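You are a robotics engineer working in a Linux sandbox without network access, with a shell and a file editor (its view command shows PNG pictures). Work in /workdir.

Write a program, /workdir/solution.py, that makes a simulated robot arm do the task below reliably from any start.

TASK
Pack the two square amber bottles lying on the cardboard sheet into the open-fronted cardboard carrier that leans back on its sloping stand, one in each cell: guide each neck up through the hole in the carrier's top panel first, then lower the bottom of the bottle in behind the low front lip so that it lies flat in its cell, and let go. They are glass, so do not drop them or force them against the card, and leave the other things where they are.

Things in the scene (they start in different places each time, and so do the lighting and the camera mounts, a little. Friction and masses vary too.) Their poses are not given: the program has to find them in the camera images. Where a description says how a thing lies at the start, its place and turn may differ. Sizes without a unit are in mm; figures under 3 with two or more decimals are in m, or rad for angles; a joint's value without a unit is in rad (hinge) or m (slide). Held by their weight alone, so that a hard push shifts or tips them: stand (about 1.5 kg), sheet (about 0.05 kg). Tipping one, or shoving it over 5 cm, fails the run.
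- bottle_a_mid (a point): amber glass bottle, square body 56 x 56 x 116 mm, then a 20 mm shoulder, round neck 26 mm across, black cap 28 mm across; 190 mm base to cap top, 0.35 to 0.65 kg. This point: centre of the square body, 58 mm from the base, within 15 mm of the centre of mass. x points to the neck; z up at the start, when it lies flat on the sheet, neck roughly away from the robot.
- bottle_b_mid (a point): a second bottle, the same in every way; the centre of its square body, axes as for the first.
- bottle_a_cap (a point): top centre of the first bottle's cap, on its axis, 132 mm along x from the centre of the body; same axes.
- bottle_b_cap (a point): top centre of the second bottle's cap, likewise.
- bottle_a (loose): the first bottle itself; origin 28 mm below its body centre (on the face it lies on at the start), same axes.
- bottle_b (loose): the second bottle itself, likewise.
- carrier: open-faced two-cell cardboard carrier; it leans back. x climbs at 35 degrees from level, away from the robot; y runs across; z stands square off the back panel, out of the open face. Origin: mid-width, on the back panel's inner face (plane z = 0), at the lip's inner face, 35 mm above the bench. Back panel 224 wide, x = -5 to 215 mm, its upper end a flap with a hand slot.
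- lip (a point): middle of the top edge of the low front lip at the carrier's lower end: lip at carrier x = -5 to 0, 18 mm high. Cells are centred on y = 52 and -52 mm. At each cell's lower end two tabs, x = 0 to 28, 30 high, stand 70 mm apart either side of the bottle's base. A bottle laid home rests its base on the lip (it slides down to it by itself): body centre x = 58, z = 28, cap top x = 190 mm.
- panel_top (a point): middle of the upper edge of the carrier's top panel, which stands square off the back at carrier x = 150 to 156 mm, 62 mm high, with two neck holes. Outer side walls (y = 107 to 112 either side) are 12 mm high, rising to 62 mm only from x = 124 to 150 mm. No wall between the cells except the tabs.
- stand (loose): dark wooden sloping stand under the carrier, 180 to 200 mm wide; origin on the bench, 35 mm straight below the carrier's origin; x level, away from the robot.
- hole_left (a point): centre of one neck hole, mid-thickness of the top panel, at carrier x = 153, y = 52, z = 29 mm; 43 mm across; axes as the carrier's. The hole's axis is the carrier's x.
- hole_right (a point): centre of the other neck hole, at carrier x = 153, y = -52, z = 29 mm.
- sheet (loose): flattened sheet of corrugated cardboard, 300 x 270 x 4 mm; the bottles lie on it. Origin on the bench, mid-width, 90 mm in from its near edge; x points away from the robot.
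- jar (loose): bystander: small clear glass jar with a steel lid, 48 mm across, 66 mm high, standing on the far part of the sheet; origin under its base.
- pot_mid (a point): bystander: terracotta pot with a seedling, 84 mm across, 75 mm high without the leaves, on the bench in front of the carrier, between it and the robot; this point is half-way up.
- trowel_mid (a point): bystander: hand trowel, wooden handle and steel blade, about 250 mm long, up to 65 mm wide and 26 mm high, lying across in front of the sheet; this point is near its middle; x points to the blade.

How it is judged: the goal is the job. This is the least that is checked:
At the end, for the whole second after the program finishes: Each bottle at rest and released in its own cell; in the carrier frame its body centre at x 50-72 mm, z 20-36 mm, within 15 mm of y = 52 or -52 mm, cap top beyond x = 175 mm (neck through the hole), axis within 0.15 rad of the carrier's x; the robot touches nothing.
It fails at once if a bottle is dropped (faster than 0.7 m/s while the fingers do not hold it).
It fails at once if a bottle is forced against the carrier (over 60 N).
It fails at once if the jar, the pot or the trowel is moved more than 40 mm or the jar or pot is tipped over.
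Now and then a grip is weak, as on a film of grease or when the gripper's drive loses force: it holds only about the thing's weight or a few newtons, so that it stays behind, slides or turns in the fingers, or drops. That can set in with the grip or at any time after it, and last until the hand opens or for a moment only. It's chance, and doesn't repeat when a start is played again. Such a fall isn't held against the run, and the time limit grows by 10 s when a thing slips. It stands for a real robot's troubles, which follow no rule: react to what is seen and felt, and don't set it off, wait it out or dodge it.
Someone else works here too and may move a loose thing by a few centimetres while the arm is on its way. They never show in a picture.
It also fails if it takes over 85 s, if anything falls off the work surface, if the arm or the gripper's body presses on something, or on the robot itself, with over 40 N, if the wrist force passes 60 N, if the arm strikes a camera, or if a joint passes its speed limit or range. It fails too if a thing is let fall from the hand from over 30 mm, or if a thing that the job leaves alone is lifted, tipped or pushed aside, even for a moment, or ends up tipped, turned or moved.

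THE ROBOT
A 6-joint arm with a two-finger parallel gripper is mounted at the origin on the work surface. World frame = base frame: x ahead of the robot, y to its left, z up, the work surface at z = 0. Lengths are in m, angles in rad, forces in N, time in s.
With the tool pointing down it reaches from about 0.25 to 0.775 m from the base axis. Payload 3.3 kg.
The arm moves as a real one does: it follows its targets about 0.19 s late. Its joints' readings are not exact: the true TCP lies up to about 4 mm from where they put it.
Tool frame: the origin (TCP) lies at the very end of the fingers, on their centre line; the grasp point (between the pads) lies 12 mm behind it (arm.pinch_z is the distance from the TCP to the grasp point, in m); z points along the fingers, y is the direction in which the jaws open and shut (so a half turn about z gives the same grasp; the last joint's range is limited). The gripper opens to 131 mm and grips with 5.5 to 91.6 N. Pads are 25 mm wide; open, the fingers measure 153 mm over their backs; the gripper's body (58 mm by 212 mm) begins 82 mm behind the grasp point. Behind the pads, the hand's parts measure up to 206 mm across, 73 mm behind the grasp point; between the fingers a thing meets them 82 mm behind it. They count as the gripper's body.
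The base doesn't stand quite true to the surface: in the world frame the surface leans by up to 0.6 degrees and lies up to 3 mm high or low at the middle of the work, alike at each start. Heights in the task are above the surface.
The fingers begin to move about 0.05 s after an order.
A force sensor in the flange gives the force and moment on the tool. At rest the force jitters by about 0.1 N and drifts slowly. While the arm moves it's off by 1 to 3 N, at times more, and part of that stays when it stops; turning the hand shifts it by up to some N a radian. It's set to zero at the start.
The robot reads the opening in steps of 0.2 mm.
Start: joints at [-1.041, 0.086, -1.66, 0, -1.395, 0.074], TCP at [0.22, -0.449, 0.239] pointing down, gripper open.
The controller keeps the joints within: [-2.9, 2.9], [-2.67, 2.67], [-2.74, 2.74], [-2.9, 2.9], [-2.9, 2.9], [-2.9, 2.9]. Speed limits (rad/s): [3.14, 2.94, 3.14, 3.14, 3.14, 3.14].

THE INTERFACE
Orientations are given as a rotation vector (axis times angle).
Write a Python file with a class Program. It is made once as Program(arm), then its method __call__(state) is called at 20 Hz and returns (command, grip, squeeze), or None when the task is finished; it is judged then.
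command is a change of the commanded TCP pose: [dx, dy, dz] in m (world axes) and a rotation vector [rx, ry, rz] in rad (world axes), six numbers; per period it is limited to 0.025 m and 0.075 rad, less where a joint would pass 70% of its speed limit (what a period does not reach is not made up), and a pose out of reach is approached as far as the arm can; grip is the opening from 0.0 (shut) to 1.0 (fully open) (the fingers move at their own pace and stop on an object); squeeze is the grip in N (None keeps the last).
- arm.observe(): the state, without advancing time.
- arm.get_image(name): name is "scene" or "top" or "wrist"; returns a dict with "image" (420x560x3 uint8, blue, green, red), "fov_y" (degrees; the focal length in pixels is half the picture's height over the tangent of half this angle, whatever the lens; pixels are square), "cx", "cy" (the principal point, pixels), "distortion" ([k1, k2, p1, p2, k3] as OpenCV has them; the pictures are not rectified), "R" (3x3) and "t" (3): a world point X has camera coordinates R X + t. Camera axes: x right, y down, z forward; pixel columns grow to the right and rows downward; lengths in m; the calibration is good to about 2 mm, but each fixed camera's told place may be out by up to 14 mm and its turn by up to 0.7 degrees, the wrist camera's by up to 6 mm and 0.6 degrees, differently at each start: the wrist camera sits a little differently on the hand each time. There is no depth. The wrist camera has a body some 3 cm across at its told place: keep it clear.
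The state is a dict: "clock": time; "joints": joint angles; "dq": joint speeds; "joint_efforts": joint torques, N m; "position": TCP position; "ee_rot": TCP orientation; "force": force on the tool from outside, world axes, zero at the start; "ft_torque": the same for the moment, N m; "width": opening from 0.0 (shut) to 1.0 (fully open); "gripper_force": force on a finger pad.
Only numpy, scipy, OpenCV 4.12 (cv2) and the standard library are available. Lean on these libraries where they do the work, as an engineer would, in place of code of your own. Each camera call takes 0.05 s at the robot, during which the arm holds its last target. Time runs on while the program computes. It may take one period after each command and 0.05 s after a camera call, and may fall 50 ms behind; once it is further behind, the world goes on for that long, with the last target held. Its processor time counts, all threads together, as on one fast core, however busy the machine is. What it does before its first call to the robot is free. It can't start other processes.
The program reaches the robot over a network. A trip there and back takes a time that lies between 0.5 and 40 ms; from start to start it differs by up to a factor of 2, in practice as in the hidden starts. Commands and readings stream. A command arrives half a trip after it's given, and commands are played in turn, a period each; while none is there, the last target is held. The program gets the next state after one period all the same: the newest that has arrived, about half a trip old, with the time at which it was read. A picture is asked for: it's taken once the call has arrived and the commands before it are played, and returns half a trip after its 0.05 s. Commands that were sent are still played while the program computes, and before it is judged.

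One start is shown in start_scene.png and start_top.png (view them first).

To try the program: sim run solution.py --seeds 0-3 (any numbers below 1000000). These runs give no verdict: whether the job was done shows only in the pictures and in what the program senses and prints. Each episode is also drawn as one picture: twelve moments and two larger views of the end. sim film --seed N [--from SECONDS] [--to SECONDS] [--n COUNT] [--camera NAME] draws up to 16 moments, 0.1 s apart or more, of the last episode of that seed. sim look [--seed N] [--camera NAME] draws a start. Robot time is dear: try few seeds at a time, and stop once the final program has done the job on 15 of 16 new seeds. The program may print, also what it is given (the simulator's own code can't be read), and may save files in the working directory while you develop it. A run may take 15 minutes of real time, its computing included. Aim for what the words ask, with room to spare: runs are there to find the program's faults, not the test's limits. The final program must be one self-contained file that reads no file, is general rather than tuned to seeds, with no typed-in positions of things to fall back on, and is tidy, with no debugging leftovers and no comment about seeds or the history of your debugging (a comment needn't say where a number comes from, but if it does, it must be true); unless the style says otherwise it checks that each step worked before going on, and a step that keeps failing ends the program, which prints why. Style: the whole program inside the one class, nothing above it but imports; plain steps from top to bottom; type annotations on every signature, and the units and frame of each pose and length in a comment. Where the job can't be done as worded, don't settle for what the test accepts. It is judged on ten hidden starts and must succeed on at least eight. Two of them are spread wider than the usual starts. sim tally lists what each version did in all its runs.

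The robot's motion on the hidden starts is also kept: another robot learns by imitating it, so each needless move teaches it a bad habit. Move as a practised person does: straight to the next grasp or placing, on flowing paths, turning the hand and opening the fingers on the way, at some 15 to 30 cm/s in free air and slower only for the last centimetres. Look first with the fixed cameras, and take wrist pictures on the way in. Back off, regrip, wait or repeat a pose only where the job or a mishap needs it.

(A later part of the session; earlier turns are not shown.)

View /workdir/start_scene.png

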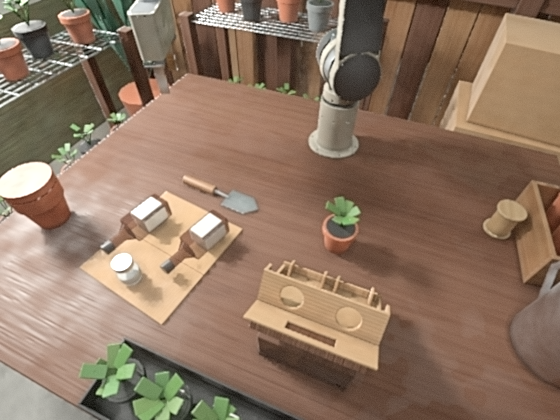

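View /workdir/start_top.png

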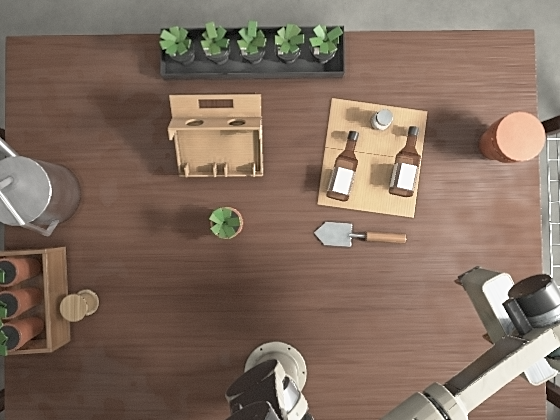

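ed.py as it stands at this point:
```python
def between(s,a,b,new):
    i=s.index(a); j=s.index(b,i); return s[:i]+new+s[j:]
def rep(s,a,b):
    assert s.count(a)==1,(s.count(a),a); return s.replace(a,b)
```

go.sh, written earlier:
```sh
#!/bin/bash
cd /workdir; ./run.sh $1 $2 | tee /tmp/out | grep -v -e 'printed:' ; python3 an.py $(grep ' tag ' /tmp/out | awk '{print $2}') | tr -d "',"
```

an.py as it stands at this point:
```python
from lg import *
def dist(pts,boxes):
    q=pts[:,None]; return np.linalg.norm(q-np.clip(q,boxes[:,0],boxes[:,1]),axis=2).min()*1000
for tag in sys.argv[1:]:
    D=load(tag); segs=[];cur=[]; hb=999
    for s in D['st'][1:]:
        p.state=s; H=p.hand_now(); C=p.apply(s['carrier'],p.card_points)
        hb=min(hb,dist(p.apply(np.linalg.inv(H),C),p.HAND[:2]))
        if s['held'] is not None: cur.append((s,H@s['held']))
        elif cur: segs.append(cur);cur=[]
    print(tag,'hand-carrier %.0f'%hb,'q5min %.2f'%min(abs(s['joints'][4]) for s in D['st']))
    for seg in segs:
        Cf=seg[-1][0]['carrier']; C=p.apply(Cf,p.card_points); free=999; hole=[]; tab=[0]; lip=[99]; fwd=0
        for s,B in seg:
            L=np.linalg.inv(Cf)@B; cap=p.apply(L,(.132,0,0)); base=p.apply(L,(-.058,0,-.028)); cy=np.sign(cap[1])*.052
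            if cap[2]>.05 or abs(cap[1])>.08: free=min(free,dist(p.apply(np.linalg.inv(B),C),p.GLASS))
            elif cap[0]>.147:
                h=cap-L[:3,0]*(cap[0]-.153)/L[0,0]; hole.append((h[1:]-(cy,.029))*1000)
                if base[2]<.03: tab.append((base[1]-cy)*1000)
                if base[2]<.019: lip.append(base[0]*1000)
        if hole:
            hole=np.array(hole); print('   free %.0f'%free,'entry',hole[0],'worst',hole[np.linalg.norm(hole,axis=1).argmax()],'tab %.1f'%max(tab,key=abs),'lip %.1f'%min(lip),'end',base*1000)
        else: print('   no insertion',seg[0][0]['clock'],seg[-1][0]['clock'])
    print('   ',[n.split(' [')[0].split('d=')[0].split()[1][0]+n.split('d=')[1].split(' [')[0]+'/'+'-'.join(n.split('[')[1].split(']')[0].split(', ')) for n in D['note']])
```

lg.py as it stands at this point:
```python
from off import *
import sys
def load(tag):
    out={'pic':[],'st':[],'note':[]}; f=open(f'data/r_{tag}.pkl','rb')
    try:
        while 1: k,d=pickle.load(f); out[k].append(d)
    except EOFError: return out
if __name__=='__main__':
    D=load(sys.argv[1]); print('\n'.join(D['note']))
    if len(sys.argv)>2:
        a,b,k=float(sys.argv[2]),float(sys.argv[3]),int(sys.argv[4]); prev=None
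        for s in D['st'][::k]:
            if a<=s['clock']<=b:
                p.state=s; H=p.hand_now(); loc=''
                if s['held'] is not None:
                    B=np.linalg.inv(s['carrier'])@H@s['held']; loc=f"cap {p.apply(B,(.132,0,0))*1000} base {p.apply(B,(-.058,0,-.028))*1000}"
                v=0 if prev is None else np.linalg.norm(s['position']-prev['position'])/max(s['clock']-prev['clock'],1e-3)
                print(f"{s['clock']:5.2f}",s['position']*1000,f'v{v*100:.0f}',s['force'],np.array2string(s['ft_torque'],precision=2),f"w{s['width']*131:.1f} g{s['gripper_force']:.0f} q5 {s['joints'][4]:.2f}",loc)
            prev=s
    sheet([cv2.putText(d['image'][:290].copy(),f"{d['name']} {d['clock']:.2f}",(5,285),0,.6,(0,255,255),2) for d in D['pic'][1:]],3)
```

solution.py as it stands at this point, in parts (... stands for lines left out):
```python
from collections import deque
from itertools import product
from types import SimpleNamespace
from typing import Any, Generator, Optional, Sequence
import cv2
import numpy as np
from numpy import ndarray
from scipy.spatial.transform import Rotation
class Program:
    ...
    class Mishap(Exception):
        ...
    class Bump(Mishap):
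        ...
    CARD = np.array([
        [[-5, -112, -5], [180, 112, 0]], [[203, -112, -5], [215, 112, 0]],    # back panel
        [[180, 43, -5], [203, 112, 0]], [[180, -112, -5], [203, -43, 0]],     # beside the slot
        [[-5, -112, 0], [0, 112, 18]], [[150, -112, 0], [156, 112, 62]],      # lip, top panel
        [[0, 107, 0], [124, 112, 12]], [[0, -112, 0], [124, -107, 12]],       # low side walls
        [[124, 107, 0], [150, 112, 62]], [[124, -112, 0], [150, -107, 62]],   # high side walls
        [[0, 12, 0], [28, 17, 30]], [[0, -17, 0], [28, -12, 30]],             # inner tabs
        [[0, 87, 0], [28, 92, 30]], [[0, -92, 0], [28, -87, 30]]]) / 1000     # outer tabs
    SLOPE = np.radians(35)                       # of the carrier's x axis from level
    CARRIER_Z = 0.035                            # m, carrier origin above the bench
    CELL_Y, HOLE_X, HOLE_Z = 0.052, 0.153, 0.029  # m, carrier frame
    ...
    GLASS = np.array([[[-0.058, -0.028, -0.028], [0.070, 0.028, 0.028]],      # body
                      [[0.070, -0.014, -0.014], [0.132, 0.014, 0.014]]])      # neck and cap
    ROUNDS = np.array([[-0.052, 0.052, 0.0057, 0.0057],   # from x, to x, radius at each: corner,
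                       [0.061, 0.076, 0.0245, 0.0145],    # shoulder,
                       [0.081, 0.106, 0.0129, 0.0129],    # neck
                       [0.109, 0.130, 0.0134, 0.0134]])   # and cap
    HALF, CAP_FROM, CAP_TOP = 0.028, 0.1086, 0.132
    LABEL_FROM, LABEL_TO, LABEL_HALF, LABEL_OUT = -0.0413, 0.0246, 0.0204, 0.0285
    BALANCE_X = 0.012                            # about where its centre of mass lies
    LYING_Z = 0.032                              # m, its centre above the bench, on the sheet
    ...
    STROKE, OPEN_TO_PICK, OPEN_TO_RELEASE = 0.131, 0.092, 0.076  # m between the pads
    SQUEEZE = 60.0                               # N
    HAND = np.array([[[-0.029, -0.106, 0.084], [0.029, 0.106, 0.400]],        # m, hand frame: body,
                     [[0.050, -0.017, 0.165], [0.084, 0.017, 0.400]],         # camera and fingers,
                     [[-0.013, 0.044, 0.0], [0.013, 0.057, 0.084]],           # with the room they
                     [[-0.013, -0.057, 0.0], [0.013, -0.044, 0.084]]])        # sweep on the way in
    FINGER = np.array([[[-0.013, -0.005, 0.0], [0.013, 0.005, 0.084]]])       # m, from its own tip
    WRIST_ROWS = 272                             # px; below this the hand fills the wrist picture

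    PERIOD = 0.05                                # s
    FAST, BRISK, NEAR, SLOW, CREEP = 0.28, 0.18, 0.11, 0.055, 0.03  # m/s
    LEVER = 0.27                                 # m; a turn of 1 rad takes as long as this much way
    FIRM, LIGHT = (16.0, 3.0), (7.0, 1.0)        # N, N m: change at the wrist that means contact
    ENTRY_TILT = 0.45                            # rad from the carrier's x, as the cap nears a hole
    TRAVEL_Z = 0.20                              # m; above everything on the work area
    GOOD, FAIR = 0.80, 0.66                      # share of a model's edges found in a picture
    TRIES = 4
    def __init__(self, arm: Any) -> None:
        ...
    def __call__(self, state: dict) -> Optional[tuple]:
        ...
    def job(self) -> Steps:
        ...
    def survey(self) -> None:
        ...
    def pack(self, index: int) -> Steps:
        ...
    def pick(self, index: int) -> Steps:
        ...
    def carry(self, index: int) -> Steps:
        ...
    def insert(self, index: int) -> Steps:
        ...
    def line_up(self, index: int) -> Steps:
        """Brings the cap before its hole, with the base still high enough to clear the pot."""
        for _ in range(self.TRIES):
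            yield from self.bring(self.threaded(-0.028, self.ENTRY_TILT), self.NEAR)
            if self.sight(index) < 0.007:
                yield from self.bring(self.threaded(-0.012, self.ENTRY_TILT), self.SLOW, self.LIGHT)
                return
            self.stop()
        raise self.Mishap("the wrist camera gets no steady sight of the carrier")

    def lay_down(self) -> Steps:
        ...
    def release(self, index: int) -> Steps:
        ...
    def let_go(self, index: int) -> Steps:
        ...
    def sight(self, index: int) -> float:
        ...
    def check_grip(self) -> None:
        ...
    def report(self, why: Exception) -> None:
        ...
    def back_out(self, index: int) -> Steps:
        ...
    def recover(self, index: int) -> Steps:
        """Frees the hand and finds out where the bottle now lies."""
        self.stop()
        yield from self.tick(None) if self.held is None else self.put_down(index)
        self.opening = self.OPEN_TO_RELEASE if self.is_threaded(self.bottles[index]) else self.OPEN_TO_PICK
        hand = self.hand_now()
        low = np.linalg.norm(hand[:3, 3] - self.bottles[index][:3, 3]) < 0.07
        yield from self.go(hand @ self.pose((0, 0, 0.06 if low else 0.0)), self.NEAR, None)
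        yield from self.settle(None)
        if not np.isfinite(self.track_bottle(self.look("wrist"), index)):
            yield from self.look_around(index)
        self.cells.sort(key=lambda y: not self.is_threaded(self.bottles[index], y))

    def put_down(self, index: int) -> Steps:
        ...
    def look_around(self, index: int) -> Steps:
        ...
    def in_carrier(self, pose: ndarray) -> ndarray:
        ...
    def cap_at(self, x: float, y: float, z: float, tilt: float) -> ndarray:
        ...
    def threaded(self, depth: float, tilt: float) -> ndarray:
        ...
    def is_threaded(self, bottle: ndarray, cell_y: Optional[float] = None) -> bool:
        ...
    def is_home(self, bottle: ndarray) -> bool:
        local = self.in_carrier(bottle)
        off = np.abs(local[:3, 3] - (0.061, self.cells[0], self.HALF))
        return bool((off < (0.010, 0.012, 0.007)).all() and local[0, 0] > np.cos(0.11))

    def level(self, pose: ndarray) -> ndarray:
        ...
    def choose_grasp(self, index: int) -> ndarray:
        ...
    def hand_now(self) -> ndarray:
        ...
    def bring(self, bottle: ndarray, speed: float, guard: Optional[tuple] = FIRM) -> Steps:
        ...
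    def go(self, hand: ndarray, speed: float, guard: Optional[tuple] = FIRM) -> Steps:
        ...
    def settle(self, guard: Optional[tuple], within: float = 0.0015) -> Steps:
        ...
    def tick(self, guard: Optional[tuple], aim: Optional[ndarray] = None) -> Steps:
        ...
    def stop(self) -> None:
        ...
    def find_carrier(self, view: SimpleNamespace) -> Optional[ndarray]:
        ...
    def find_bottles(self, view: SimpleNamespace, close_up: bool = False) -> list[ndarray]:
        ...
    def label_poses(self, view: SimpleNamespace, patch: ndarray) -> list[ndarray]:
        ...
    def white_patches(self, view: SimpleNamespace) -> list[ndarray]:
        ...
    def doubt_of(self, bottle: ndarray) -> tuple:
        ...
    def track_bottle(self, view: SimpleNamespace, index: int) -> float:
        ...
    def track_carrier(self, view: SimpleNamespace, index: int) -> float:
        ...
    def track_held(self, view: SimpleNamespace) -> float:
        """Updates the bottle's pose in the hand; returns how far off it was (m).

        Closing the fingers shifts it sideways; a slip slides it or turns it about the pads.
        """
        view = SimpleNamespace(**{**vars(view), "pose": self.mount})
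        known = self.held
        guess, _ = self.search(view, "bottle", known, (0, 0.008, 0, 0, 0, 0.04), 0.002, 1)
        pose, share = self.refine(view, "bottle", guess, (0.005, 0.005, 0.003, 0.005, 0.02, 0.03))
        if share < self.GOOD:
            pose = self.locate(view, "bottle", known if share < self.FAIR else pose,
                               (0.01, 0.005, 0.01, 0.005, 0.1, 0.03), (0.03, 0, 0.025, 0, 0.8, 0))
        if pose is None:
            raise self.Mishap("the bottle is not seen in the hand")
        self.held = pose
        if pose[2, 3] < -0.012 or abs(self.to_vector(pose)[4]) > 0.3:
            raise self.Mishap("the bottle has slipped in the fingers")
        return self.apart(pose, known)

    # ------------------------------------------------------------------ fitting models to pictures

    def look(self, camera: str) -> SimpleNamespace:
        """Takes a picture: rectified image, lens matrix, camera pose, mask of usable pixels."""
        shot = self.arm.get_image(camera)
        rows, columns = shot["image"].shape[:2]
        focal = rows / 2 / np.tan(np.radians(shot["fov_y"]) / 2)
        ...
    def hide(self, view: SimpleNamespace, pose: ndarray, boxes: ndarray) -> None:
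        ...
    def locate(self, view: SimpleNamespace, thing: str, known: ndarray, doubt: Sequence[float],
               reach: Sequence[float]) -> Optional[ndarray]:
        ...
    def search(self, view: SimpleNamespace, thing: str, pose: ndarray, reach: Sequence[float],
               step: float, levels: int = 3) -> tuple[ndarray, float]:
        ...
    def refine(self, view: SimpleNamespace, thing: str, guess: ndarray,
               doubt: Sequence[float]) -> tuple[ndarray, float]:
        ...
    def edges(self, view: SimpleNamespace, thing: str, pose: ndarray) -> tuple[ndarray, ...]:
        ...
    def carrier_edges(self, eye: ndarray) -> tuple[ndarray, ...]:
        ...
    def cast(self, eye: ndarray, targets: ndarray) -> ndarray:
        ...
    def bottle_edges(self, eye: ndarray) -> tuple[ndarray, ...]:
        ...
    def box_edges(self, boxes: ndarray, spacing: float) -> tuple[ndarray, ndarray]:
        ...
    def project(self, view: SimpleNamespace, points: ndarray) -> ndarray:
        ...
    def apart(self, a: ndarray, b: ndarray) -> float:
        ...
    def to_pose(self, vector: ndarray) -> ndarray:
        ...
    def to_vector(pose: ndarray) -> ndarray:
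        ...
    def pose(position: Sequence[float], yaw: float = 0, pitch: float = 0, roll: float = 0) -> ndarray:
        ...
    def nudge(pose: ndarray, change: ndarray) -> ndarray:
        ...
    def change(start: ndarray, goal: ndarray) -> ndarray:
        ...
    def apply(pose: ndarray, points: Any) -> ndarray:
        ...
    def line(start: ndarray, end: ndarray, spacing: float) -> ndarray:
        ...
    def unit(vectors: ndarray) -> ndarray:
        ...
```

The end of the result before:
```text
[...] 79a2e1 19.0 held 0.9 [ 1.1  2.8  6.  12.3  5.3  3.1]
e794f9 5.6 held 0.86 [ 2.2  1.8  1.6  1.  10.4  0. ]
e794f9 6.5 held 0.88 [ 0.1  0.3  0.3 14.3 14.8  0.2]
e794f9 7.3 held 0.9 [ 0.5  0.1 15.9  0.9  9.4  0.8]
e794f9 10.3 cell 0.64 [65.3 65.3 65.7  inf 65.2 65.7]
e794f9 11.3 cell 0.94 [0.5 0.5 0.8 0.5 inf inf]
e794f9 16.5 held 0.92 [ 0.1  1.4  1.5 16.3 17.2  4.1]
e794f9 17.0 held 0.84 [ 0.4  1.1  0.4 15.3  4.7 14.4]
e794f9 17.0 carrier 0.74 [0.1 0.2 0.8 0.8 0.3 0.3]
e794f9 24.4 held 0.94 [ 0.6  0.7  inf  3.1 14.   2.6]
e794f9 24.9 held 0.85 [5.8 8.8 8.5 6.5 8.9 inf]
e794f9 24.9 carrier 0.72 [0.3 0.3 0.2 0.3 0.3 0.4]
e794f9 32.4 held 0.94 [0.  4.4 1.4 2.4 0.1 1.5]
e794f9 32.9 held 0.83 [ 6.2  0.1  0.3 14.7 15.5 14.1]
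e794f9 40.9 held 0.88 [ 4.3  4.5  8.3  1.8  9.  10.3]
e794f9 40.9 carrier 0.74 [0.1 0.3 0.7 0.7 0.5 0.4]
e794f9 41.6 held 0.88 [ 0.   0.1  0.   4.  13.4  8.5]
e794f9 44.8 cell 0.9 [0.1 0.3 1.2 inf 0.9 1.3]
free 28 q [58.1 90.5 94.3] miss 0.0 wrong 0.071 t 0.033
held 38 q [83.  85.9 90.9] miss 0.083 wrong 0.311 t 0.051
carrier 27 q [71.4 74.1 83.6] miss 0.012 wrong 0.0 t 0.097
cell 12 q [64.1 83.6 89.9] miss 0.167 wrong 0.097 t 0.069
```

```bash
cd /workdir; cat > /tmp/e.py <<'E'
import sys; sys.path.insert(0,'/workdir')
from ed import *
s=open('solution.py').read()
s=between(s,'        if share < self.GOOD:\n            pose = self.locate','    # ------------------------------------------------------------------ fitting','''        if share < self.FAIR:
            pose = self.locate(view, "bottle", known, (0.01, 0.005, 0.01, 0.005, 0.1, 0.03),
                               (0.03, 0, 0.025, 0, 0.8, 0))
        if pose is None:
            raise self.Mishap("the bottle is not seen in the hand")
        self.held = pose
        if np.abs(self.apply(pose - known, [(0, 0, 0), (self.CAP_TOP, 0, 0)])[:, ::2]).max() > 0.006:
            raise self.Mishap("the bottle has slipped in the fingers")
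        return self.apart(pose, known)

''')
open('solution.py','w').write(s)
E
python3 /tmp/e.py; cat >> wrap.txt <<'E'
    def job(self):
        yield from Base.job(self)
        self.arm.get_image('top'); self.arm.get_image('scene')
    def survey(self):
        self.arm.get_image('scene'); Base.survey(self)
E
sed -i "s/D\['pic'\]\[1:\]\]/D['pic'][2:]]/" lg.py
python3 - <<'E'
from ed import *
s=open('an.py').read()
s=rep(s,"    for seg in segs:","""    w=view([d for d in D['pic'] if d['name']=='top'][0]); b,g,r_=cv2.split(w.image); m=(g>r_+15); m[:150]=0; m[:,:100]=0; m[:,480:]=0
    yy,xx=np.nonzero(m); ray=w.pose[:3,:3]@np.linalg.solve(w.lens,(xx.mean(),yy.mean(),1)); q=w.pose[:3,3]+ray*(.12-w.pose[2,3])/ray[2]
    pot=p.apply(np.linalg.inv(p.level(p.find_carrier(w))),q); ang=np.linspace(0,6.28,40); rim=np.c_[pot[0]+.042*np.cos(ang),pot[1]+.042*np.sin(ang),0*ang+.04]
    for seg in segs:
        potd=min(dist(p.apply(np.linalg.inv(B)@p.level(seg[-1][0]['carrier']),rim),p.GLASS) for s,B in seg)""")
s=rep(s,"'   free %.0f'%free","'   pot %.0f free %.0f'%(potd,free)")
open('an.py','w').write(s)
E
./go.sh 3-6
```

```text
seed 3: ran (24.09 s, 0.5 s of it while the program computed)
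  peaks (forces smoothed over 0.04 s; joint_speed as a share of its limit): {'wrist_N': 7.45, 'joint_speed': 0.43}
    tag c03a88
    in cell [57.7, -51.8, 23.4, 0.2, -0.7, 0.5] [86]
    in cell [57.4, 52.2, 25.8, 0.2, 0.6, 0.7] [90]
    Both bottles are packed.
seed 4: ran (25.02 s, 0.45 s of it while the program computed)
  peaks (forces smoothed over 0.04 s; joint_speed as a share of its limit): {'wrist_N': 6.84, 'joint_speed': 0.4}
    tag e2f925
    in cell [62.1, 51.2, 22.1, 0.0, -1.5, 0.0] [86]
    in cell [61.4, -52.2, 23.9, -0.0, -0.1, 0.4] [88]
    Both bottles are packed.
seed 5: ran (25.17 s, 0.38 s of it while the program computed)
  peaks (forces smoothed over 0.04 s; joint_speed as a share of its limit): {'wrist_N': 7.42, 'joint_speed': 0.42}
    tag f17c8f
    in cell [60.4, -52.1, 25.8, -0.0, -0.2, 0.7] [86]
    in cell [60.1, 51.7, 25.5, 0.0, -0.2, 0.3] [87]
    Both bottles are packed.
seed 6: ran (24.01 s, 0.33 s of it while the program computed)
  peaks (forces smoothed over 0.04 s; joint_speed as a share of its limit): {'wrist_N': 6.87, 'joint_speed': 0.34}
    tag 6c82ad
    in cell [56.9, 51.0, 25.7, 0.1, 0.1, 0.1] [89]
    in cell [56.4, -52.7, 25.5, -0.3, 0.5, 0.6] [89]
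    Both bottles are packed.
seed 3 drawn, picture: /workdir/pics/film_13_3.png
seed 4 drawn, picture: /workdir/pics/film_13_4.png
seed 5 drawn, picture: /workdir/pics/film_13_5.png
seed 6 drawn, picture: /workdir/pics/film_13_6.png
4 run
c03a88 hand-carrier 34 q5min 0.38
   pot 10 free 17 entry [-0.4  3.2] worst [-0.1  3.4] tab -0.6 lip 5.4 end [  5.4 -52.1   1.6]
   pot 15 free 15 entry [-1.   2.3] worst [-1.   3.4] tab -0.7 lip 5.4 end [ 5.4 52.   1.6]
    [b12.4/49-92 c14.3/46-82 b2.8/87 h1.2/88 cinf/ h1.5/90 c0.9/80 h0.5/89 c1.7/79-80 b4.6/86 b13.3/39-92 c3.1/86 b2.8/94 h1.7/91 cinf/ h0.6/84 c0.7/73-73 h0.5/91 c1.3/87 b3.8/90]
e2f925 hand-carrier 41 q5min 0.42
   pot 11 free 16 entry [0.5 2.8] worst [-4.  -3.8] tab -3.8 lip 4.4 end [ 4.7 50.8 -0.5]
   pot 15 free 16 entry [0.7 2.7] worst [-3.8 -3.2] tab -3.6 lip 3.9 end [  4.7 -52.9  -0.2]
    [b11.5/77-94 cinf/ b2.4/91 h1.8/92 c6.6/61-86 h0.3/85 c2.7/80 h0.3/84 c0.8/84 b7.2/86 b14.4/48-97 cinf/ b1.8/94 h1.8/93 cinf/ h1.1/85 c1.3/85 h0.4/85 c1.0/81 b5.3/88]
f17c8f hand-carrier 45 q5min 0.32
   pot 29 free 17 entry [-0.6  2.3] worst [-0.3  3.4] tab -0.6 lip 5.6 end [  5.6 -52.    2. ]
   pot 12 free 15 entry [-0.7  2.5] worst [-0.8  3.3] tab -0.3 lip 5.5 end [ 5.5 51.9  2. ]
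    [b5.9/98 c2.8/87 b1.1/96 h3.1/92 cinf/ h0.7/92 c2.9/86 h0.5/92 c1.7/80 b3.2/86 b7.6/95 cinf/ b1.1/91 h3.0/95 cinf/ h0.9/89 c3.0/82 h1.0/94 c1.4/71-71 b3.2/87]
6c82ad hand-carrier 41 q5min 0.44
   pot 25 free 16 entry [0.4 2.7] worst [2.2 4.4] tab -3.4 lip 5.4 end [ 5.4 51.2  1.6]
   pot 13 free 15 entry [0.3 2.9] worst [1.  4.1] tab -2.9 lip 4.2 end [  4.7 -53.3  -0. ]
    [b5.9/68-93 cinf/ b2.4/97 h3.2/96 c5.5/41-81 h0.3/88 c2.8/79-80 h1.0/83 c0.6/82 b2.9/89 b3.7/95 c4.5/43-44-78-79 b2.4/99 h4.5/99 cinf/ h0.3/95 c3.4/60-80 h0.4/87 c0.7/84 b4.2/89]
```

```bash
cd /workdir; cat > t8.py <<'E'
from lg import *
for tag in ['6b089b','620e30','c03a88','e2f925','f17c8f','6c82ad']:
    R=load(tag)
    for d in R['pic']:
        if d['name']!='wrist' or d['held'] is not None or not d['bottles']: continue
        p.state=min(R['st'],key=lambda s:abs(s['clock']-d['clock'])); w=view(d)
        if w.pose[0,2]<.25: continue
        y=np.sign(p.apply(np.linalg.inv(d['carrier']),w.pose[:3,3])[1])*.052; B=d['carrier']@p.pose((.058,y,.028))
        B=p.locate(w,'bottle',B,p.doubt_of(B),(.02,.02,0,0,0,.1))
        if B is None: continue
        B,q=p.refine(w,'bottle',B,p.doubt_of(B))
        for b in d['bottles']:p.hide(w,b,p.GLASS)
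        C=p.locate(w,'carrier',d['carrier'],(.02,.02,.01,.02,.02,.1),(.02,.02,0,0,0,.1))
        if C is not None: print(tag,show(np.linalg.inv(C)@B),'carrier change',show(np.linalg.inv(d['carrier'])@C), 'dist %.0f'%(np.linalg.norm((w.pose-B)[:3,3])*1000))
E
python3 t8.py; python3 lg.py c03a88 6.8 11 1 | tail -n 85 | cut -c1-200
```

```text
6b089b [ 57.5 -51.6  28.   -0.2   0.9   0.7] carrier change [ 0.7  0.6 -2.   0.  -0.5  0.2] dist 242
6b089b [57.4 52.  27.   0.2  0.6  0. ] carrier change [ 0.6  0.4 -2.3  0.2 -0.6  0.4] dist 242
620e30 [57.7 49.9 26.4 -0.3  0.7 -0. ] carrier change [ 1.6  0.9 -2.  -0.3 -0.3  0.2] dist 242
620e30 [ 57.7 -53.4  26.   -0.2   0.7   0.5] carrier change [ 1.9  0.6 -1.9 -0.3 -0.2  0. ] dist 241
c03a88 [ 57.7 -52.4  24.    0.1  -0.6   0.1] carrier change [-0.2  0.8 -0.5  0.1 -0.1  0.5] dist 242
c03a88 [57.7 51.6 24.4  0.2 -0.   0.2] carrier change [-0.3  0.7 -0.6  0.1 -0.   0.5] dist 241
e2f925 [57.8 52.1 22.8  0.1 -1.4  0.2] carrier change [ 4.4 -0.8 -1.1 -0.1 -0.3 -0.1] dist 242
e2f925 [ 57.5 -51.1  25.    0.    0.    0.6] carrier change [ 4.1 -1.2 -1.5 -0.  -0.2 -0.2] dist 240
f17c8f [ 57.7 -53.5  25.5  -0.    0.2   0.1] carrier change [ 2.9  1.6  0.4  0.  -0.4  0.5] dist 241
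f17c8f [57.9 50.6 25.7  0.   0.2  0.1] carrier change [ 2.4  1.3 -1.  -0.  -0.4  0.3] dist 240
6c82ad [57.  51.7 26.9  0.1  0.9  0.1] carrier change [ 0.3 -0.7 -2.1  0.  -0.9  0. ] dist 242
6c82ad [ 57.1 -51.9  26.7  -0.1   1.    0.7] carrier change [-0.4 -0.7 -1.7 -0.1 -0.5 -0.1] dist 243
17.93 held d=0.5 [91] [-10.7, -0.6, 12.6, -0.2, 0.8, -0.0]
17.93 carrier d=1.3 [87] [545.4, -170.4, 35.8, 1.7, -34.1, 0.2]
21.99 bottle d=3.8 [90] [576.8, -117.4, 89.5, 1.9, -33.5, 0.8]
 6.88 [ 470.7 -146.4  175.9] v26 [-1.7 -2.  -6.7] [-0.29  0.24 -0.04] w55.6 g60 q5 -1.17 cap [129.6  25.8 109.4] base [-49.6  26.  178.6]
 6.93 [ 470.9 -156.4  175.7] v20 [-1.1 -0.8 -5.6] [-0.08  0.25 -0.01] w55.6 g60 q5 -1.17 cap [129.3  15.7 109.4] base [-49.9  16.  178.6]
 6.98 [ 470.8 -165.5  175.5] v18 [-0.9  1.1 -5.5] [0.05 0.26 0.01] w55.6 g60 q5 -1.17 cap [128.9   6.7 109.4] base [-50.2   6.9 178.6]
 7.03 [ 471.  -175.1  175.4] v19 [-1.6 -0.1 -5.5] [0.06 0.29 0.02] w55.6 g60 q5 -1.17 cap [128.8  -2.8 109.3] base [-50.4  -2.8 178.6]
 7.08 [ 471.6 -185.3  175.1] v20 [-0.9 -0.1 -4.9] [-0.03  0.26  0.  ] w55.6 g60 q5 -1.17 cap [128.9 -13.  109.1] base [-50.3 -13.  178.2]
 7.13 [ 472.1 -195.1  174.4] v20 [-0.1 -0.3 -7.4] [-0.13  0.23 -0.01] w55.6 g60 q5 -1.17 cap [128.6 -22.9 108.4] base [-50.6 -22.8 177.5]
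 7.18 [ 472.3 -203.5  172.9] v17 [-2.9 -0.7 -4.7] [-0.13  0.36  0.01] w55.6 g60 q5 -1.17 cap [127.7 -31.4 107.1] base [-51.4 -31.2 176.4]
 7.23 [ 473.5 -210.4  170.5] v15 [-1.7 -2.2 -5.2] [-0.17  0.36 -0.02] w55.6 g60 q5 -1.17 cap [127.3 -38.4 104.7] base [-52.  -38.  173.8]
 7.28 [ 476.1 -215.6  167.2] v13 [-1.6 -2.  -4.9] [-0.18  0.28 -0.03] w55.6 g60 q5 -1.16 cap [127.6 -43.8 101.1] base [-51.9 -43.3 169.4]
 7.33 [ 478.8 -218.9  163. ] v12 [-3.3 -1.8 -3.8] [-0.14  0.26 -0.04] w55.6 g60 q5 -1.14 cap [127.6 -47.2  96.7] base [-52.2 -46.7 164.2]
 7.38 [ 481.6 -220.8  158.3] v11 [-2.9 -0.6 -6. ] [-0.07  0.38 -0.01] w55.6 g60 q5 -1.13 cap [127.4 -49.1  91.8] base [-52.7 -48.7 158.5]
 7.43 [ 484.9 -221.9  153.9] v11 [-2.2 -0.5 -6.4] [-0.05  0.36 -0.  ] w55.6 g60 q5 -1.12 cap [127.8 -50.3  86.9] base [-52.6 -50.  152.7]
 7.48 [ 488.7 -222.7  149.8] v11 [-1.5  0.4 -5.6] [0.   0.34 0.  ] w55.6 g60 q5 -1.10 cap [128.9 -51.1  82. ] base [-51.9 -51.  146.7]
 7.60 [ 496.5 -224.2  140.1] v11 [-1.2 -0.7 -5. ] [-0.04  0.24 -0.01] w55.6 g60 q5 -1.07 cap [128.7 -53.1  70.3] base [-52.8 -53.1 133.1]
 7.65 [ 497.9 -224.2  136.1] v8 [-1.8 -0.3 -5. ] [ 0.01  0.35 -0.  ] w55.6 g60 q5 -1.06 cap [127.7 -53.2  66.4] base [-53.9 -53.2 128.9]
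 7.70 [ 499.3 -224.3  132.5] v8 [-2.4 -0.5 -5.2] [-0.   0.4 -0. ] w55.6 g60 q5 -1.05 cap [127.  -53.4  62.9] base [-54.8 -53.3 124.9]
 7.75 [ 501.3 -224.6  128.9] v8 [-2.7  0.3 -5.5] [-0.01  0.4   0.  ] w55.6 g60 q5 -1.04 cap [126.8 -53.8  59.3] base [-55.2 -53.6 120.6]
 7.80 [ 503.7 -224.9  125.4] v9 [-2.6 -2.2 -4.9] [-0.06  0.4  -0.01] w55.6 g60 q5 -1.03 cap [127.  -54.3  55.6] base [-55.3 -54.  116. ]
 7.85 [ 506.1 -225.   121.9] v9 [-2.6 -1.7 -4.6] [-0.03  0.38 -0.01] w55.6 g60 q5 -1.02 cap [127.2 -54.5  51.8] base [-55.3 -54.1 111.5]
 7.90 [ 508.4 -224.6  118.5] v8 [-2.5 -1.2 -4. ] [-0.07  0.33 -0.02] w55.6 g60 q5 -1.01 cap [127.3 -54.2  47.9] base [-55.4 -53.8 107.3]
 7.95 [ 510.  -223.7  115.1] v8 [-2.1  0.1 -4.9] [-0.04  0.38 -0.  ] w55.6 g60 q5 -1.00 cap [126.8 -53.4  44.3] base [-55.9 -53.  103.5]
 8.00 [ 511.6 -222.8  112.5] v6 [-3.6  0.2 -6.5] [0.01 0.51 0.01] w55.6 g60 q5 -1.00 cap [126.6 -52.4  41.1] base [-56.1 -52.2 100.5]
 8.05 [ 514.1 -222.3  111.4] v6 [-2.4 -0.4 -5.9] [ 0.    0.49 -0.01] w55.6 g60 q5 -1.00 cap [128.1 -51.9  38.9] base [-54.6 -51.7  98. ]
 8.10 [ 517.7 -222.2  111.6] v7 [-2.1 -0.2 -5.9] [-0.01  0.43 -0.01] w55.6 g60 q5 -0.99 cap [131.3 -51.9  37.4] base [-51.6 -51.8  95.9]
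 8.15 [ 521.5 -222.4  112.3] v8 [-1.6 -0.1 -5.7] [-0.03  0.38  0.  ] w55.6 g60 q5 -0.99 cap [135.1 -52.1  36.5] base [-48.1 -52.1  94. ]
 8.20 [ 525.1 -222.4  112.9] v7 [-2.6 -1.  -5.7] [-0.04  0.38 -0.02] w55.6 g60 q5 -0.99 cap [138.6 -52.2  35.7] base [-44.9 -52.3  92.2]
 8.25 [ 528.1 -222.4  113.2] v6 [-2.1  0.4 -5.3] [-0.04  0.4  -0.  ] w55.6 g60 q5 -0.98 cap [141.6 -52.4  34.9] base [-42.3 -52.4  90.3]
 8.30 [ 530.7 -222.3  113.1] v5 [-3.2  0.3 -4.9] [ 0.01  0.54 -0.  ] w55.6 g60 q5 -0.97 cap [143.9 -52.4  34.2] base [-40.3 -52.3  88.3]
 8.35 [ 533.7 -222.2  113.4] v6 [-2.  -0.1 -5.4] [-0.    0.54 -0.01] w55.6 g60 q5 -0.97 cap [146.9 -52.4  33.7] base [-37.9 -52.4  86.2]
 8.40 [ 537.1 -222.3  113.8] v7 [-2.  -2.3 -5.4] [-0.08  0.61 -0.02] w55.6 g60 q5 -0.96 cap [150.3 -52.4  33.3] base [-35.  -52.6  83.8]
 8.45 [ 539.9 -222.   113.3] v6 [-2.  -0.7 -6. ] [-0.08  0.64 -0.03] w55.6 g60 q5 -0.95 cap [152.7 -52.1  32.5] base [-33.  -52.5  81.2]
 8.50 [ 542.  -221.3  112. ] v5 [-1.9 -0.3 -5.1] [-0.03  0.48 -0.02] w55.6 g60 q5 -0.93 cap [154.  -51.4  31.2] base [-32.2 -51.9  78.4]
 8.55 [ 543.6 -220.4  110.3] v5 [-1.4 -0.  -5.8] [-0.    0.54  0.01] w55.6 g60 q5 -0.92 cap [154.7 -50.5  29.8] base [-31.9 -51.1  75.5]
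 8.60 [ 545.  -219.7  108.5] v5 [-1.5  0.7 -5.3] [0.02 0.58 0.01] w55.6 g60 q5 -0.91 cap [155.1 -49.8  28.4] base [-31.8 -50.5  72.6]
 8.65 [ 546.5 -219.5  106.9] v4 [-1.5  0.7 -5.3] [-0.01  0.62  0.02] w55.6 g60 q5 -0.90 cap [155.7 -49.7  27.2] base [-31.6 -50.2  69.9]
 8.70 [ 548.1 -219.6  105.7] v4 [-2.2  0.3 -5.4] [ 0.    0.63 -0.01] w55.6 g60 q5 -0.89 cap [156.7 -49.9  26.5] base [-31.  -50.4  67.4]
 8.75 [ 550.  -219.9  105.1] v4 [-2.8  0.7 -5.9] [-0.02  0.66  0.01] w55.6 g60 q5 -0.88 cap [158.2 -50.3  26.1] base [-29.8 -50.6  65.1]
 8.80 [ 552.1 -220.2  104.8] v4 [-2.8  0.1 -5.4] [-0.04  0.66  0.  ] w55.6 g60 q5 -0.86 cap [160.1 -50.7  25.9] base [-28.4 -51.   62.9]
 8.85 [ 554.5 -220.4  104.7] v5 [-2.6  0.2 -5.9] [-0.04  0.71 -0.02] w55.6 g60 q5 -0.85 cap [162.3 -51.1  25.8] base [-26.6 -51.3  60.7]
 8.90 [ 557.2 -220.6  104.6] v5 [-2.4 -0.5 -6.1] [-0.03  0.74 -0.01] w55.6 g60 q5 -0.84 cap [164.7 -51.4  25.5] base [-24.5 -51.5  58.4]
 8.95 [ 560.4 -220.7  104.9] v6 [-1.7  0.1 -5.8] [-0.03  0.78  0.01] w55.6 g60 q5 -0.83 cap [167.8 -51.6  25.2] base [-21.8 -51.7  56.1]
 9.00 [ 564.2 -220.8  105.8] v8 [-1.1 -1.  -5.4] [-0.06  0.72 -0.01] w55.6 g60 q5 -0.82 cap [171.7 -51.8  25.3] base [-18.2 -51.9  53.8]
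 9.05 [ 568.1 -220.8  106.6] v8 [-1.8  0.8 -5.7] [-0.05  0.71 -0.02] w55.6 g60 q5 -0.81 cap [175.7 -51.9  25.3] base [-14.5 -52.   51.5]
 9.10 [ 571.7 -220.6  106.7] v7 [-1.3  0.3 -5.6] [-0.01  0.84  0.  ] w55.6 g60 q5 -0.80 cap [178.9 -51.9  24.5] base [-11.6 -51.9  48.8]
 9.15 [ 575.6 -220.5  106.6] v8 [-2.2 -0.4 -5.8] [-0.    0.88 -0.  ] w55.6 g60 q5 -0.79 cap [182.3 -52.1  23.4] base [ -8.5 -51.9  45.8]
 9.20 [ 580.  -220.7  106.6] v9 [-2.3 -0.1 -5.2] [-0.04  0.84 -0.02] w55.6 g60 q5 -0.78 cap [186.1 -52.4  22.3] base [ -4.8 -52.2  42.6]
 9.25 [ 584.3 -220.8  106.8] v9 [-1.9 -0.3 -4.8] [-0.04  0.8  -0.02] w55.6 g60 q5 -0.77 cap [190.  -52.6  21.4] base [ -1.2 -52.4  39.5]
 9.30 [ 588.1 -220.6  106.9] v8 [-2.8 -0.2 -5.8] [-0.02  0.96  0.  ] w55.6 g60 q5 -0.75 cap [193.3 -52.5  20.7] base [  2.  -52.4  36.7]
 9.35 [ 591.9 -220.4  107.8] v8 [-2.5  0.3 -6. ] [0.02 0.89 0.02] w55.6 g60 q5 -0.74 cap [197.2 -52.2  20.8] base [  5.6 -52.4  34.4]
 9.40 [ 595.2 -220.5  108.4] v7 [-1.1 -0.6 -4.3] [-0.04  0.77 -0.02] w55.6 g60 q5 -0.73 cap [200.5 -52.3  20.9] base [  8.8 -52.7  32.2]
 9.45 [ 596.8 -220.4  107.4] v4 [-1.8 -0.7 -4. ] [-0.06  0.78 -0.02] w55.6 g60 q5 -0.72 cap [201.3 -52.2  20.3] base [  9.5 -52.6  29.7]
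 9.50 [ 596.9 -220.   105.3] v4 [-0.7 -1.2 -4. ] [-0.04  0.93  0.  ] w55.6 g60 q5 -0.71 cap [200.3 -51.9  19.5] base [  8.4 -52.2  27.4]
 9.55 [ 596.4 -219.6  103.4] v4 [-1.8 -0.5 -5.2] [-0.02  1.03  0.  ] w55.6 g60 q5 -0.70 cap [198.9 -51.5  19. ] base [  7.  -51.7  25.6]
 9.60 [ 596.3 -219.3  102.2] v2 [-2.4 -0.  -5.5] [-0.03  1.06  0.01] w55.6 g60 q5 -0.69 cap [198.2 -51.4  19.2] base [  6.2 -51.4  24. ]
 9.65 [ 596.5 -219.4  101.8] v1 [-2.1 -0.2 -6. ] [-0.03  1.06  0.  ] w55.6 g60 q5 -0.67 cap [198.3 -51.4  19.9] base [  6.2 -51.4  22.8]
 9.70 [ 597.1 -219.5  101.8] v1 [-2.3 -0.4 -5. ] [-0.03  1.04 -0.01] w55.6 g60 q5 -0.66 cap [198.8 -51.6  21. ] base [  6.8 -51.6  21.7]
 9.75 [ 597.8 -219.7  101.9] v1 [-1.3 -0.3 -4.7] [-0.05  1.07 -0.01] w55.6 g60 q5 -0.65 cap [199.4 -51.8  22. ] base [  7.4 -51.8  20.6]
 9.80 [ 598.4 -219.8  101.7] v1 [-2.   0.1 -4.9] [-0.04  1.06 -0.01] w55.6 g60 q5 -0.64 cap [199.9 -51.9  22.9] base [  7.9 -51.9  19.5]
 9.85 [ 598.8 -219.8  101.4] v1 [-1.9 -0.3 -5.3] [-0.04  1.1  -0.01] w55.6 g60 q5 -0.63 cap [200.1 -52.   23.5] base [  8.1 -52.   18.2]
 9.90 [ 599.1 -219.9  100.9] v1 [-1.9 -0.5 -4.8] [-0.04  1.12 -0.01] w55.6 g60 q5 -0.62 cap [200.1 -52.   24.1] base [  8.2 -52.   17. ]
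 9.95 [ 599.4 -219.8  100.3] v1 [-1.6 -0.1 -4.5] [-0.04  1.12 -0.01] w55.6 g60 q5 -0.61 cap [200.  -52.   24.5] base [  8.1 -52.   15.8]
10.00 [ 599.5 -219.8   99.7] v1 [-1.8  0.  -5.5] [-0.03  1.14  0.01] w55.6 g60 q5 -0.60 cap [199.7 -52.   24.8] base [  8.  -52.   14.6]
10.05 [ 599.7 -219.9   99.1] v1 [-1.9  0.7 -5.8] [-0.02  1.17 -0.  ] w55.6 g60 q5 -0.59 cap [199.5 -52.1  25.1] base [  7.8 -52.   13.5]
10.10 [ 599.9 -219.9   98.6] v1 [-1.4  0.5 -5.7] [-0.03  1.18 -0.01] w55.6 g60 q5 -0.58 cap [199.4 -52.1  25.4] base [  7.7 -52.1  12.5]
10.15 [ 600.  -219.9   98.1] v1 [-1.9 -0.3 -5.3] [-0.04  1.18  0.  ] w55.6 g60 q5 -0.58 cap [199.2 -52.1  25.7] base [  7.6 -52.1  11.6]
10.20 [ 600.1 -219.9   97.6] v1 [-2.  -0.3 -5.2] [-0.04  1.2  -0.01] w55.6 g60 q5 -0.57 cap [198.9 -52.1  25.9] base [  7.5 -52.2  10.6]
10.25 [ 600.2 -219.9   97. ] v1 [-1.8 -1.  -5.7] [-0.05  1.23 -0.03] w55.6 g60 q5 -0.56 cap [198.7 -52.1  26.1] base [  7.3 -52.2   9.7]
10.30 [ 600.3 -219.9   96.5] v1 [-2.2 -0.9 -5.1] [-0.04  1.22 -0.01] w55.6 g60 q5 -0.56 cap [198.4 -52.1  26.4] base [  7.2 -52.1   8.8]
10.35 [ 600.4 -219.9   96. ] v1 [-2.4 -0.4 -5.7] [-0.04  1.23 -0.01] w55.6 g60 q5 -0.55 cap [198.2 -52.1  26.6] base [  7.  -52.2   8. ]
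10.40 [ 600.5 -219.9   95.4] v1 [-2.1  0.4 -6.3] [-0.05  1.25  0.01] w55.6 g60 q5 -0.55 cap [197.9 -52.1  26.8] base [  6.8 -52.1   7.1]
10.45 [ 600.5 -219.9   94.9] v1 [-3.1  0.1 -5.6] [-0.04  1.26 -0.01] w55.6 g60 q5 -0.54 cap [197.6 -52.1  27. ] base [  6.6 -52.1   6.2]
10.50 [ 600.6 -219.9   94.3] v1 [-2.9 -0.  -4.5] [-0.03  1.26 -0.  ] w55.6 g60 q5 -0.53 cap [197.2 -52.1  27.2] base [  6.4 -52.1   5.3]
10.55 [ 600.6 -219.9   93.8] v1 [-1.9  0.4 -5.3] [-0.03  1.28 -0.  ] w55.6 g60 q5 -0.53 cap [196.9 -52.1  27.4] base [  6.2 -52.1   4.5]
10.60 [ 600.6 -219.9   93.3] v1 [-2.   0.2 -5.6] [-0.05  1.3  -0.01] w55.6 g60 q5 -0.52 cap [196.6 -52.1  27.6] base [  6.  -52.1   3.6]
10.65 [ 600.6 -219.9   92.7] v1 [-2.3  0.  -6.5] [-0.04  1.31 -0.  ] w55.6 g60 q5 -0.52 cap [196.2 -52.1  27.8] base [  5.8 -52.1   2.9]
10.70 [ 600.6 -219.9   92.3] v1 [-1.4 -0.4 -6. ] [-0.04  1.3  -0.  ] w55.6 g60 q5 -0.52 cap [195.9 -52.2  27.9] base [  5.6 -52.1   2.2]
10.75 [ 600.6 -219.9   91.9] v1 [-1.2 -0.2 -6.2] [-0.05  1.32 -0.02] w55.6 g60 q5 -0.51 cap [195.7 -52.2  28. ] base [  5.4 -52.1   1.6]
10.80 [ 600.6 -219.9   91.6] v1 [-1.8 -0.1 -5.5] [-0.05  1.33 -0.01] w55.6 g60 q5 -0.51 
10.85 [ 600.8 -220.1   91.6] v1 [-1.5  0.4 -0.6] [-0.02  0.75  0.01] w58.4 g0 q5 -0.51 
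10.90 [ 601.4 -220.4   92.1] v2 [-2.  -0.3 -1. ] [-0.04  0.76 -0.  ] w66.7 g0 q5 -0.51 
10.95 [ 601.7 -220.6   92.4] v1 [-1.9  0.4 -1.1] [-0.02  0.76 -0.01] w72.8 g0 q5 -0.50 
11.00 [ 601.7 -220.5   92.5] v0 [-1.4  0.1 -0.9] [-0.02  0.75 -0.01] w74.8 g0 q5 -0.50
```

```bash
cd /workdir; cat > /tmp/e.py <<'E'
import sys; sys.path.insert(0,'/workdir')
from ed import *
s=open('solution.py').read()
s=between(s,'        """Brings the cap before its hole','            self.stop()','''        """Brings the cap before its hole, with the base still high enough to clear the pot."""
        lower = self.pose((0, 0, -0.002))        # coming from above, the trailing arm runs high
        for _ in range(self.TRIES):
            yield from self.bring(self.threaded(-0.028, self.ENTRY_TILT) @ lower, self.NEAR)
            if self.sight(index) < 0.007:
                yield from self.bring(self.threaded(-0.012, self.ENTRY_TILT) @ lower,
                                      self.SLOW, self.LIGHT)
                return
''')
s=rep(s,"0.055, 0.03  # m/s","0.055, 0.04  # m/s")
s=rep(s,"(0.061, self.cells[0], self.HALF))\n        return bool((off < (0.010, 0.012, 0.007)).all() and local[0, 0] > np.cos(0.11))","(0.061, self.cells[0], 0.027))\n        return bool((off < (0.011, 0.012, 0.008)).all() and local[0, 0] > np.cos(0.08))")
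open('solution.py','w').write(s)
E
python3 /tmp/e.py; ./go.sh 20-27
```

```text
seed 20: ran (23.99 s, 0.23 s of it while the program computed)
  peaks (forces smoothed over 0.04 s; joint_speed as a share of its limit): {'wrist_N': 5.65, 'joint_speed': 0.31}
    tag 6f97b8
    in cell [57.9, -51.6, 24.1, 0.3, -0.1, 0.6] [88]
    in cell [57.9, 52.4, 24.3, 0.2, 0.1, 0.5] [94]
    Both bottles are packed.
seed 21: ran (25.02 s, 0.42 s of it while the program computed)
  peaks (forces smoothed over 0.04 s; joint_speed as a share of its limit): {'wrist_N': 7.68, 'joint_speed': 0.29}
    tag e59c59
    in cell [58.6, 48.0, 23.6, -0.3, -1.5, 0.1] [70, 46, 90]
    in cell [58.4, -53.0, 24.5, -0.3, -0.9, 0.2] [94]
    Both bottles are packed.
seed 22: ran (23.98 s, 0.33 s of it while the program computed)
  peaks (forces smoothed over 0.04 s; joint_speed as a share of its limit): {'wrist_N': 7.04, 'joint_speed': 0.3}
    tag 8b164f
    in cell [58.9, -51.5, 24.6, -0.0, 0.9, 0.8] [90]
    in cell [58.6, 51.7, 24.2, 0.1, 0.4, 0.2] [91]
    Both bottles are packed.
seed 23: ran (30.87 s, 0.55 s of it while the program computed)
  peaks (forces smoothed over 0.04 s; joint_speed as a share of its limit): {'wrist_N': 10.69, 'joint_speed': 0.35}
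    tag b35f44
    At 9.9 s the wrist felt an unplanned contact.
    in cell [56.6, 50.8, 24.1, -0.4, -0.4, 0.7] [89]
    in cell [57.0, -52.3, 23.2, -0.1, -1.0, 0.7] [93]
    Both bottles are packed.
seed 24: ran (24.42 s, 0.43 s of it while the program computed)
  peaks (forces smoothed over 0.04 s; joint_speed as a share of its limit): {'wrist_N': 8.07, 'joint_speed': 0.35}
    tag 725520
    in cell [59.7, -51.4, 26.4, 0.1, 0.1, 0.9] [92]
    in cell [59.7, 52.2, 25.0, 0.1, -0.4, 0.6] [92]
    Both bottles are packed.
seed 25: ran (24.95 s, 0.62 s of it while the program computed)
  peaks (forces smoothed over 0.04 s; joint_speed as a share of its limit): {'wrist_N': 6.4, 'joint_speed': 0.43}
    tag ddfe89
    in cell [58.7, 51.3, 22.4, 0.1, -0.8, 0.7] [89]
    in cell [58.4, -52.6, 21.9, 0.2, -0.6, 0.3] [88]
    Both bottles are packed.
seed 26: ran (23.83 s, 0.4 s of it while the program computed)
  peaks (forces smoothed over 0.04 s; joint_speed as a share of its limit): {'wrist_N': 7.07, 'joint_speed': 0.35}
    tag 4a3ab6
    in cell [57.8, 51.9, 24.9, 0.1, -0.3, 0.4] [84]
    in cell [57.6, -52.5, 25.5, -0.0, 0.2, 0.0] [83]
    Both bottles are packed.
seed 27: ran (23.09 s, 0.38 s of it while the program computed)
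  peaks (forces smoothed over 0.04 s; joint_speed as a share of its limit): {'wrist_N': 6.58, 'joint_speed': 0.33}
    tag 787746
    in cell [59.1, -52.5, 23.1, -0.2, -0.8, 0.8] [90]
    in cell [59.0, 50.9, 23.7, -0.4, 0.2, 0.5] [89]
    Both bottles are packed.
seed 20 drawn, picture: /workdir/pics/film_21_20.png
seed 21 drawn, picture: /workdir/pics/film_21_21.png
seed 22 drawn, picture: /workdir/pics/film_21_22.png
seed 23 drawn, picture: /workdir/pics/film_21_23.png
seed 24 drawn, picture: /workdir/pics/film_21_24.png
seed 25 drawn, picture: /workdir/pics/film_21_25.png
seed 26 drawn, picture: /workdir/pics/film_21_26.png
seed 27 drawn, picture: /workdir/pics/film_21_27.png
8 run
6f97b8 hand-carrier 44 q5min 0.38
   pot 12 free 18 entry [-0.3  1.3] worst [ 2.5 -2.2] tab -0.6 lip 5.4 end [  5.4 -52.    2. ]
   pot 10 free 16 entry [-1.9  1.5] worst [1.8 3.1] tab -0.6 lip 5.4 end [ 5.4 52.   2. ]
    [b11.0/38-84 c14.3/40-81 b2.1/95 h2.2/95 cinf/ h0.7/89 c1.7/83 h0.6/87 c1.8/83 b3.9/88 b12.8/42-87 cinf/ b3.0/96 h2.0/90 cinf/ h1.6/86 c2.0/77-76 h1.0/92 c0.9/80-80 b4.1/94]
e59c59 hand-carrier 41 q5min 0.55
   pot 13 free 17 entry [0.4 1. ] worst [2.7 4.9] tab -3.7 lip 5.4 end [ 5.5 48.5  0.6]
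   pot 12 free 17 entry [0.3 1. ] worst [-3.5 -3.9] tab -3.6 lip 4.0 end [  5.  -52.9  -0.4]
    [b19.0/25-94 cinf/ b0.7/94 h1.5/94 c22.3/38-75-75 h0.7/89 c2.1/74-75 h0.6/95 c1.4/79-37-79 b6.0/70-46-90 b17.5/48-94 cinf/ b2.5/92 h2.0/95 cinf/ h0.6/90 c2.1/79-79 h0.6/93 c1.2/85 b3.6/94]
8b164f hand-carrier 44 q5min 0.41
   pot 10 free 17 entry [-0.4  1.4] worst [ 2.4 -2.2] tab -0.6 lip 5.4 end [  5.4 -52.    1.9]
   pot 33 free 16 entry [-1.4  1.6] worst [0.7 3. ] tab -0.7 lip 5.4 end [ 5.4 52.   1.9]
    [b6.5/95 c6.1/69-86 b2.5/94 h1.5/92 cinf/ h0.5/86 c1.7/78-77 h0.3/93 c0.7/80-80 b5.4/90 b8.6/87 cinf/ b1.3/85 h1.7/96 cinf/ h0.7/85 c1.4/82 h1.4/92 c0.8/71-71 b4.9/91]
b35f44 hand-carrier 42 q5min 0.56
   pot 9 free 18 entry [0.3 2. ] worst [-3.6 -5.5] tab -5.0 lip 1.9 end [ 5.  51.1 -0.5]
   pot 15 free 16 entry [0.2 0.7] worst [-3.3 -4. ] tab -3.5 lip 3.9 end [  5.  -53.2  -0.5]
    [b11.2/27-92 cinf/ b1.6/93 h1.9/91 c13.7/42-75-71 h0.4/94 c4.5/58-76-75 h0.6/95 c1.4/77-77 h4.2/71 c2.4/73-75 h4.2/80 c0.9/81 b4.3/89 b8.5/93 cinf/ b3.8/94 h2.0/95 cinf/ h0.2/96 c1.8/79-79 h1.0/91 c0.8/75-51-75 b4.9/93]
725520 hand-carrier 44 q5min 0.34
   pot 19 free 18 entry [-0.3  1.3] worst [ 2.3 -1.8] tab -0.6 lip 5.4 end [  5.4 -52.    1.9]
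   pot 9 free 15 entry [-1.8  1.6] worst [0.9 3.1] tab 0.5 lip 5.4 end [ 5.4 52.   1.9]
    [b19.4/29-99 c17.3/34-81 b1.9/86 h5.4/85 cinf/ h0.1/84 c3.0/47-77-76 h0.2/90 c1.3/76-76 b2.7/92 b19.6/34-94 cinf/ b1.4/94 h5.2/93 cinf/ h0.8/81 c1.6/73-75 h0.9/91 c0.7/75-75 b3.4/92]
ddfe89 hand-carrier 42 q5min 0.43
   pot 11 free 17 entry [0.9 1.7] worst [2.4 4.4] tab -3.2 lip 4.0 end [ 5.  50.9 -0.5]
   pot 21 free 15 entry [0.3 0.8] worst [-3.4 -3.4] tab -3.5 lip 3.2 end [  4.9 -53.1  -0.3]
    [b13.2/39-96 cinf/ b3.2/97 h3.8/93 cinf/ h0.2/97 c11.9/43-84 h0.1/95 c1.2/86 b5.7/89 b12.2/35-96 cinf/ b3.6/100 h4.1/92 cinf/ h0.2/89 c1.1/89 h0.4/100 c0.9/75-43-79 b6.1/88]
4a3ab6 hand-carrier 41 q5min 0.30
   pot 9 free 16 entry [0.2 1.1] worst [0.6 4.1] tab -2.8 lip 4.0 end [ 4.9 50.9 -0.1]
   pot 16 free 17 entry [0.8 1. ] worst [-1.1  3.6] tab -0.8 lip 5.1 end [  5.1 -52.8   2. ]
    [b11.1/49-69-40-39-68 cinf/ b5.0/97 h2.7/87 cinf/ h0.9/93 cinf/46-56-55-55-57-55 h0.6/95 c7.5/56-37-86 h0.3/93 c0.9/83 b3.1/84 b17.0/22-65-65-68 cinf/ b7.2/95 h2.6/97 cinf/ h0.8/93 cinf/53-60-62-60-63-64 h0.4/93 c0.9/83 b2.9/83]
787746 hand-carrier 29 q5min 0.32
   pot 9 free 16 entry [-0.9  1.6] worst [0.4 3. ] tab -0.6 lip 5.4 end [  5.4 -52.    1.9]
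   pot 29 free 15 entry [-1.9  0.7] worst [ 3.3 -1.5] tab 2.7 lip 5.3 end [ 5.3 51.9  1.9]
    [b13.1/50-93 c15.2/55-79-80 b1.3/93 h3.7/86 cinf/ h0.4/92 c1.7/82 h0.2/88 c1.1/86 b5.1/90 b7.8/84 c2.9/83 b2.6/93 h4.1/93 cinf/ h0.7/91 c0.6/75-75 h0.5/85 c1.0/75-72 b5.2/89]
```

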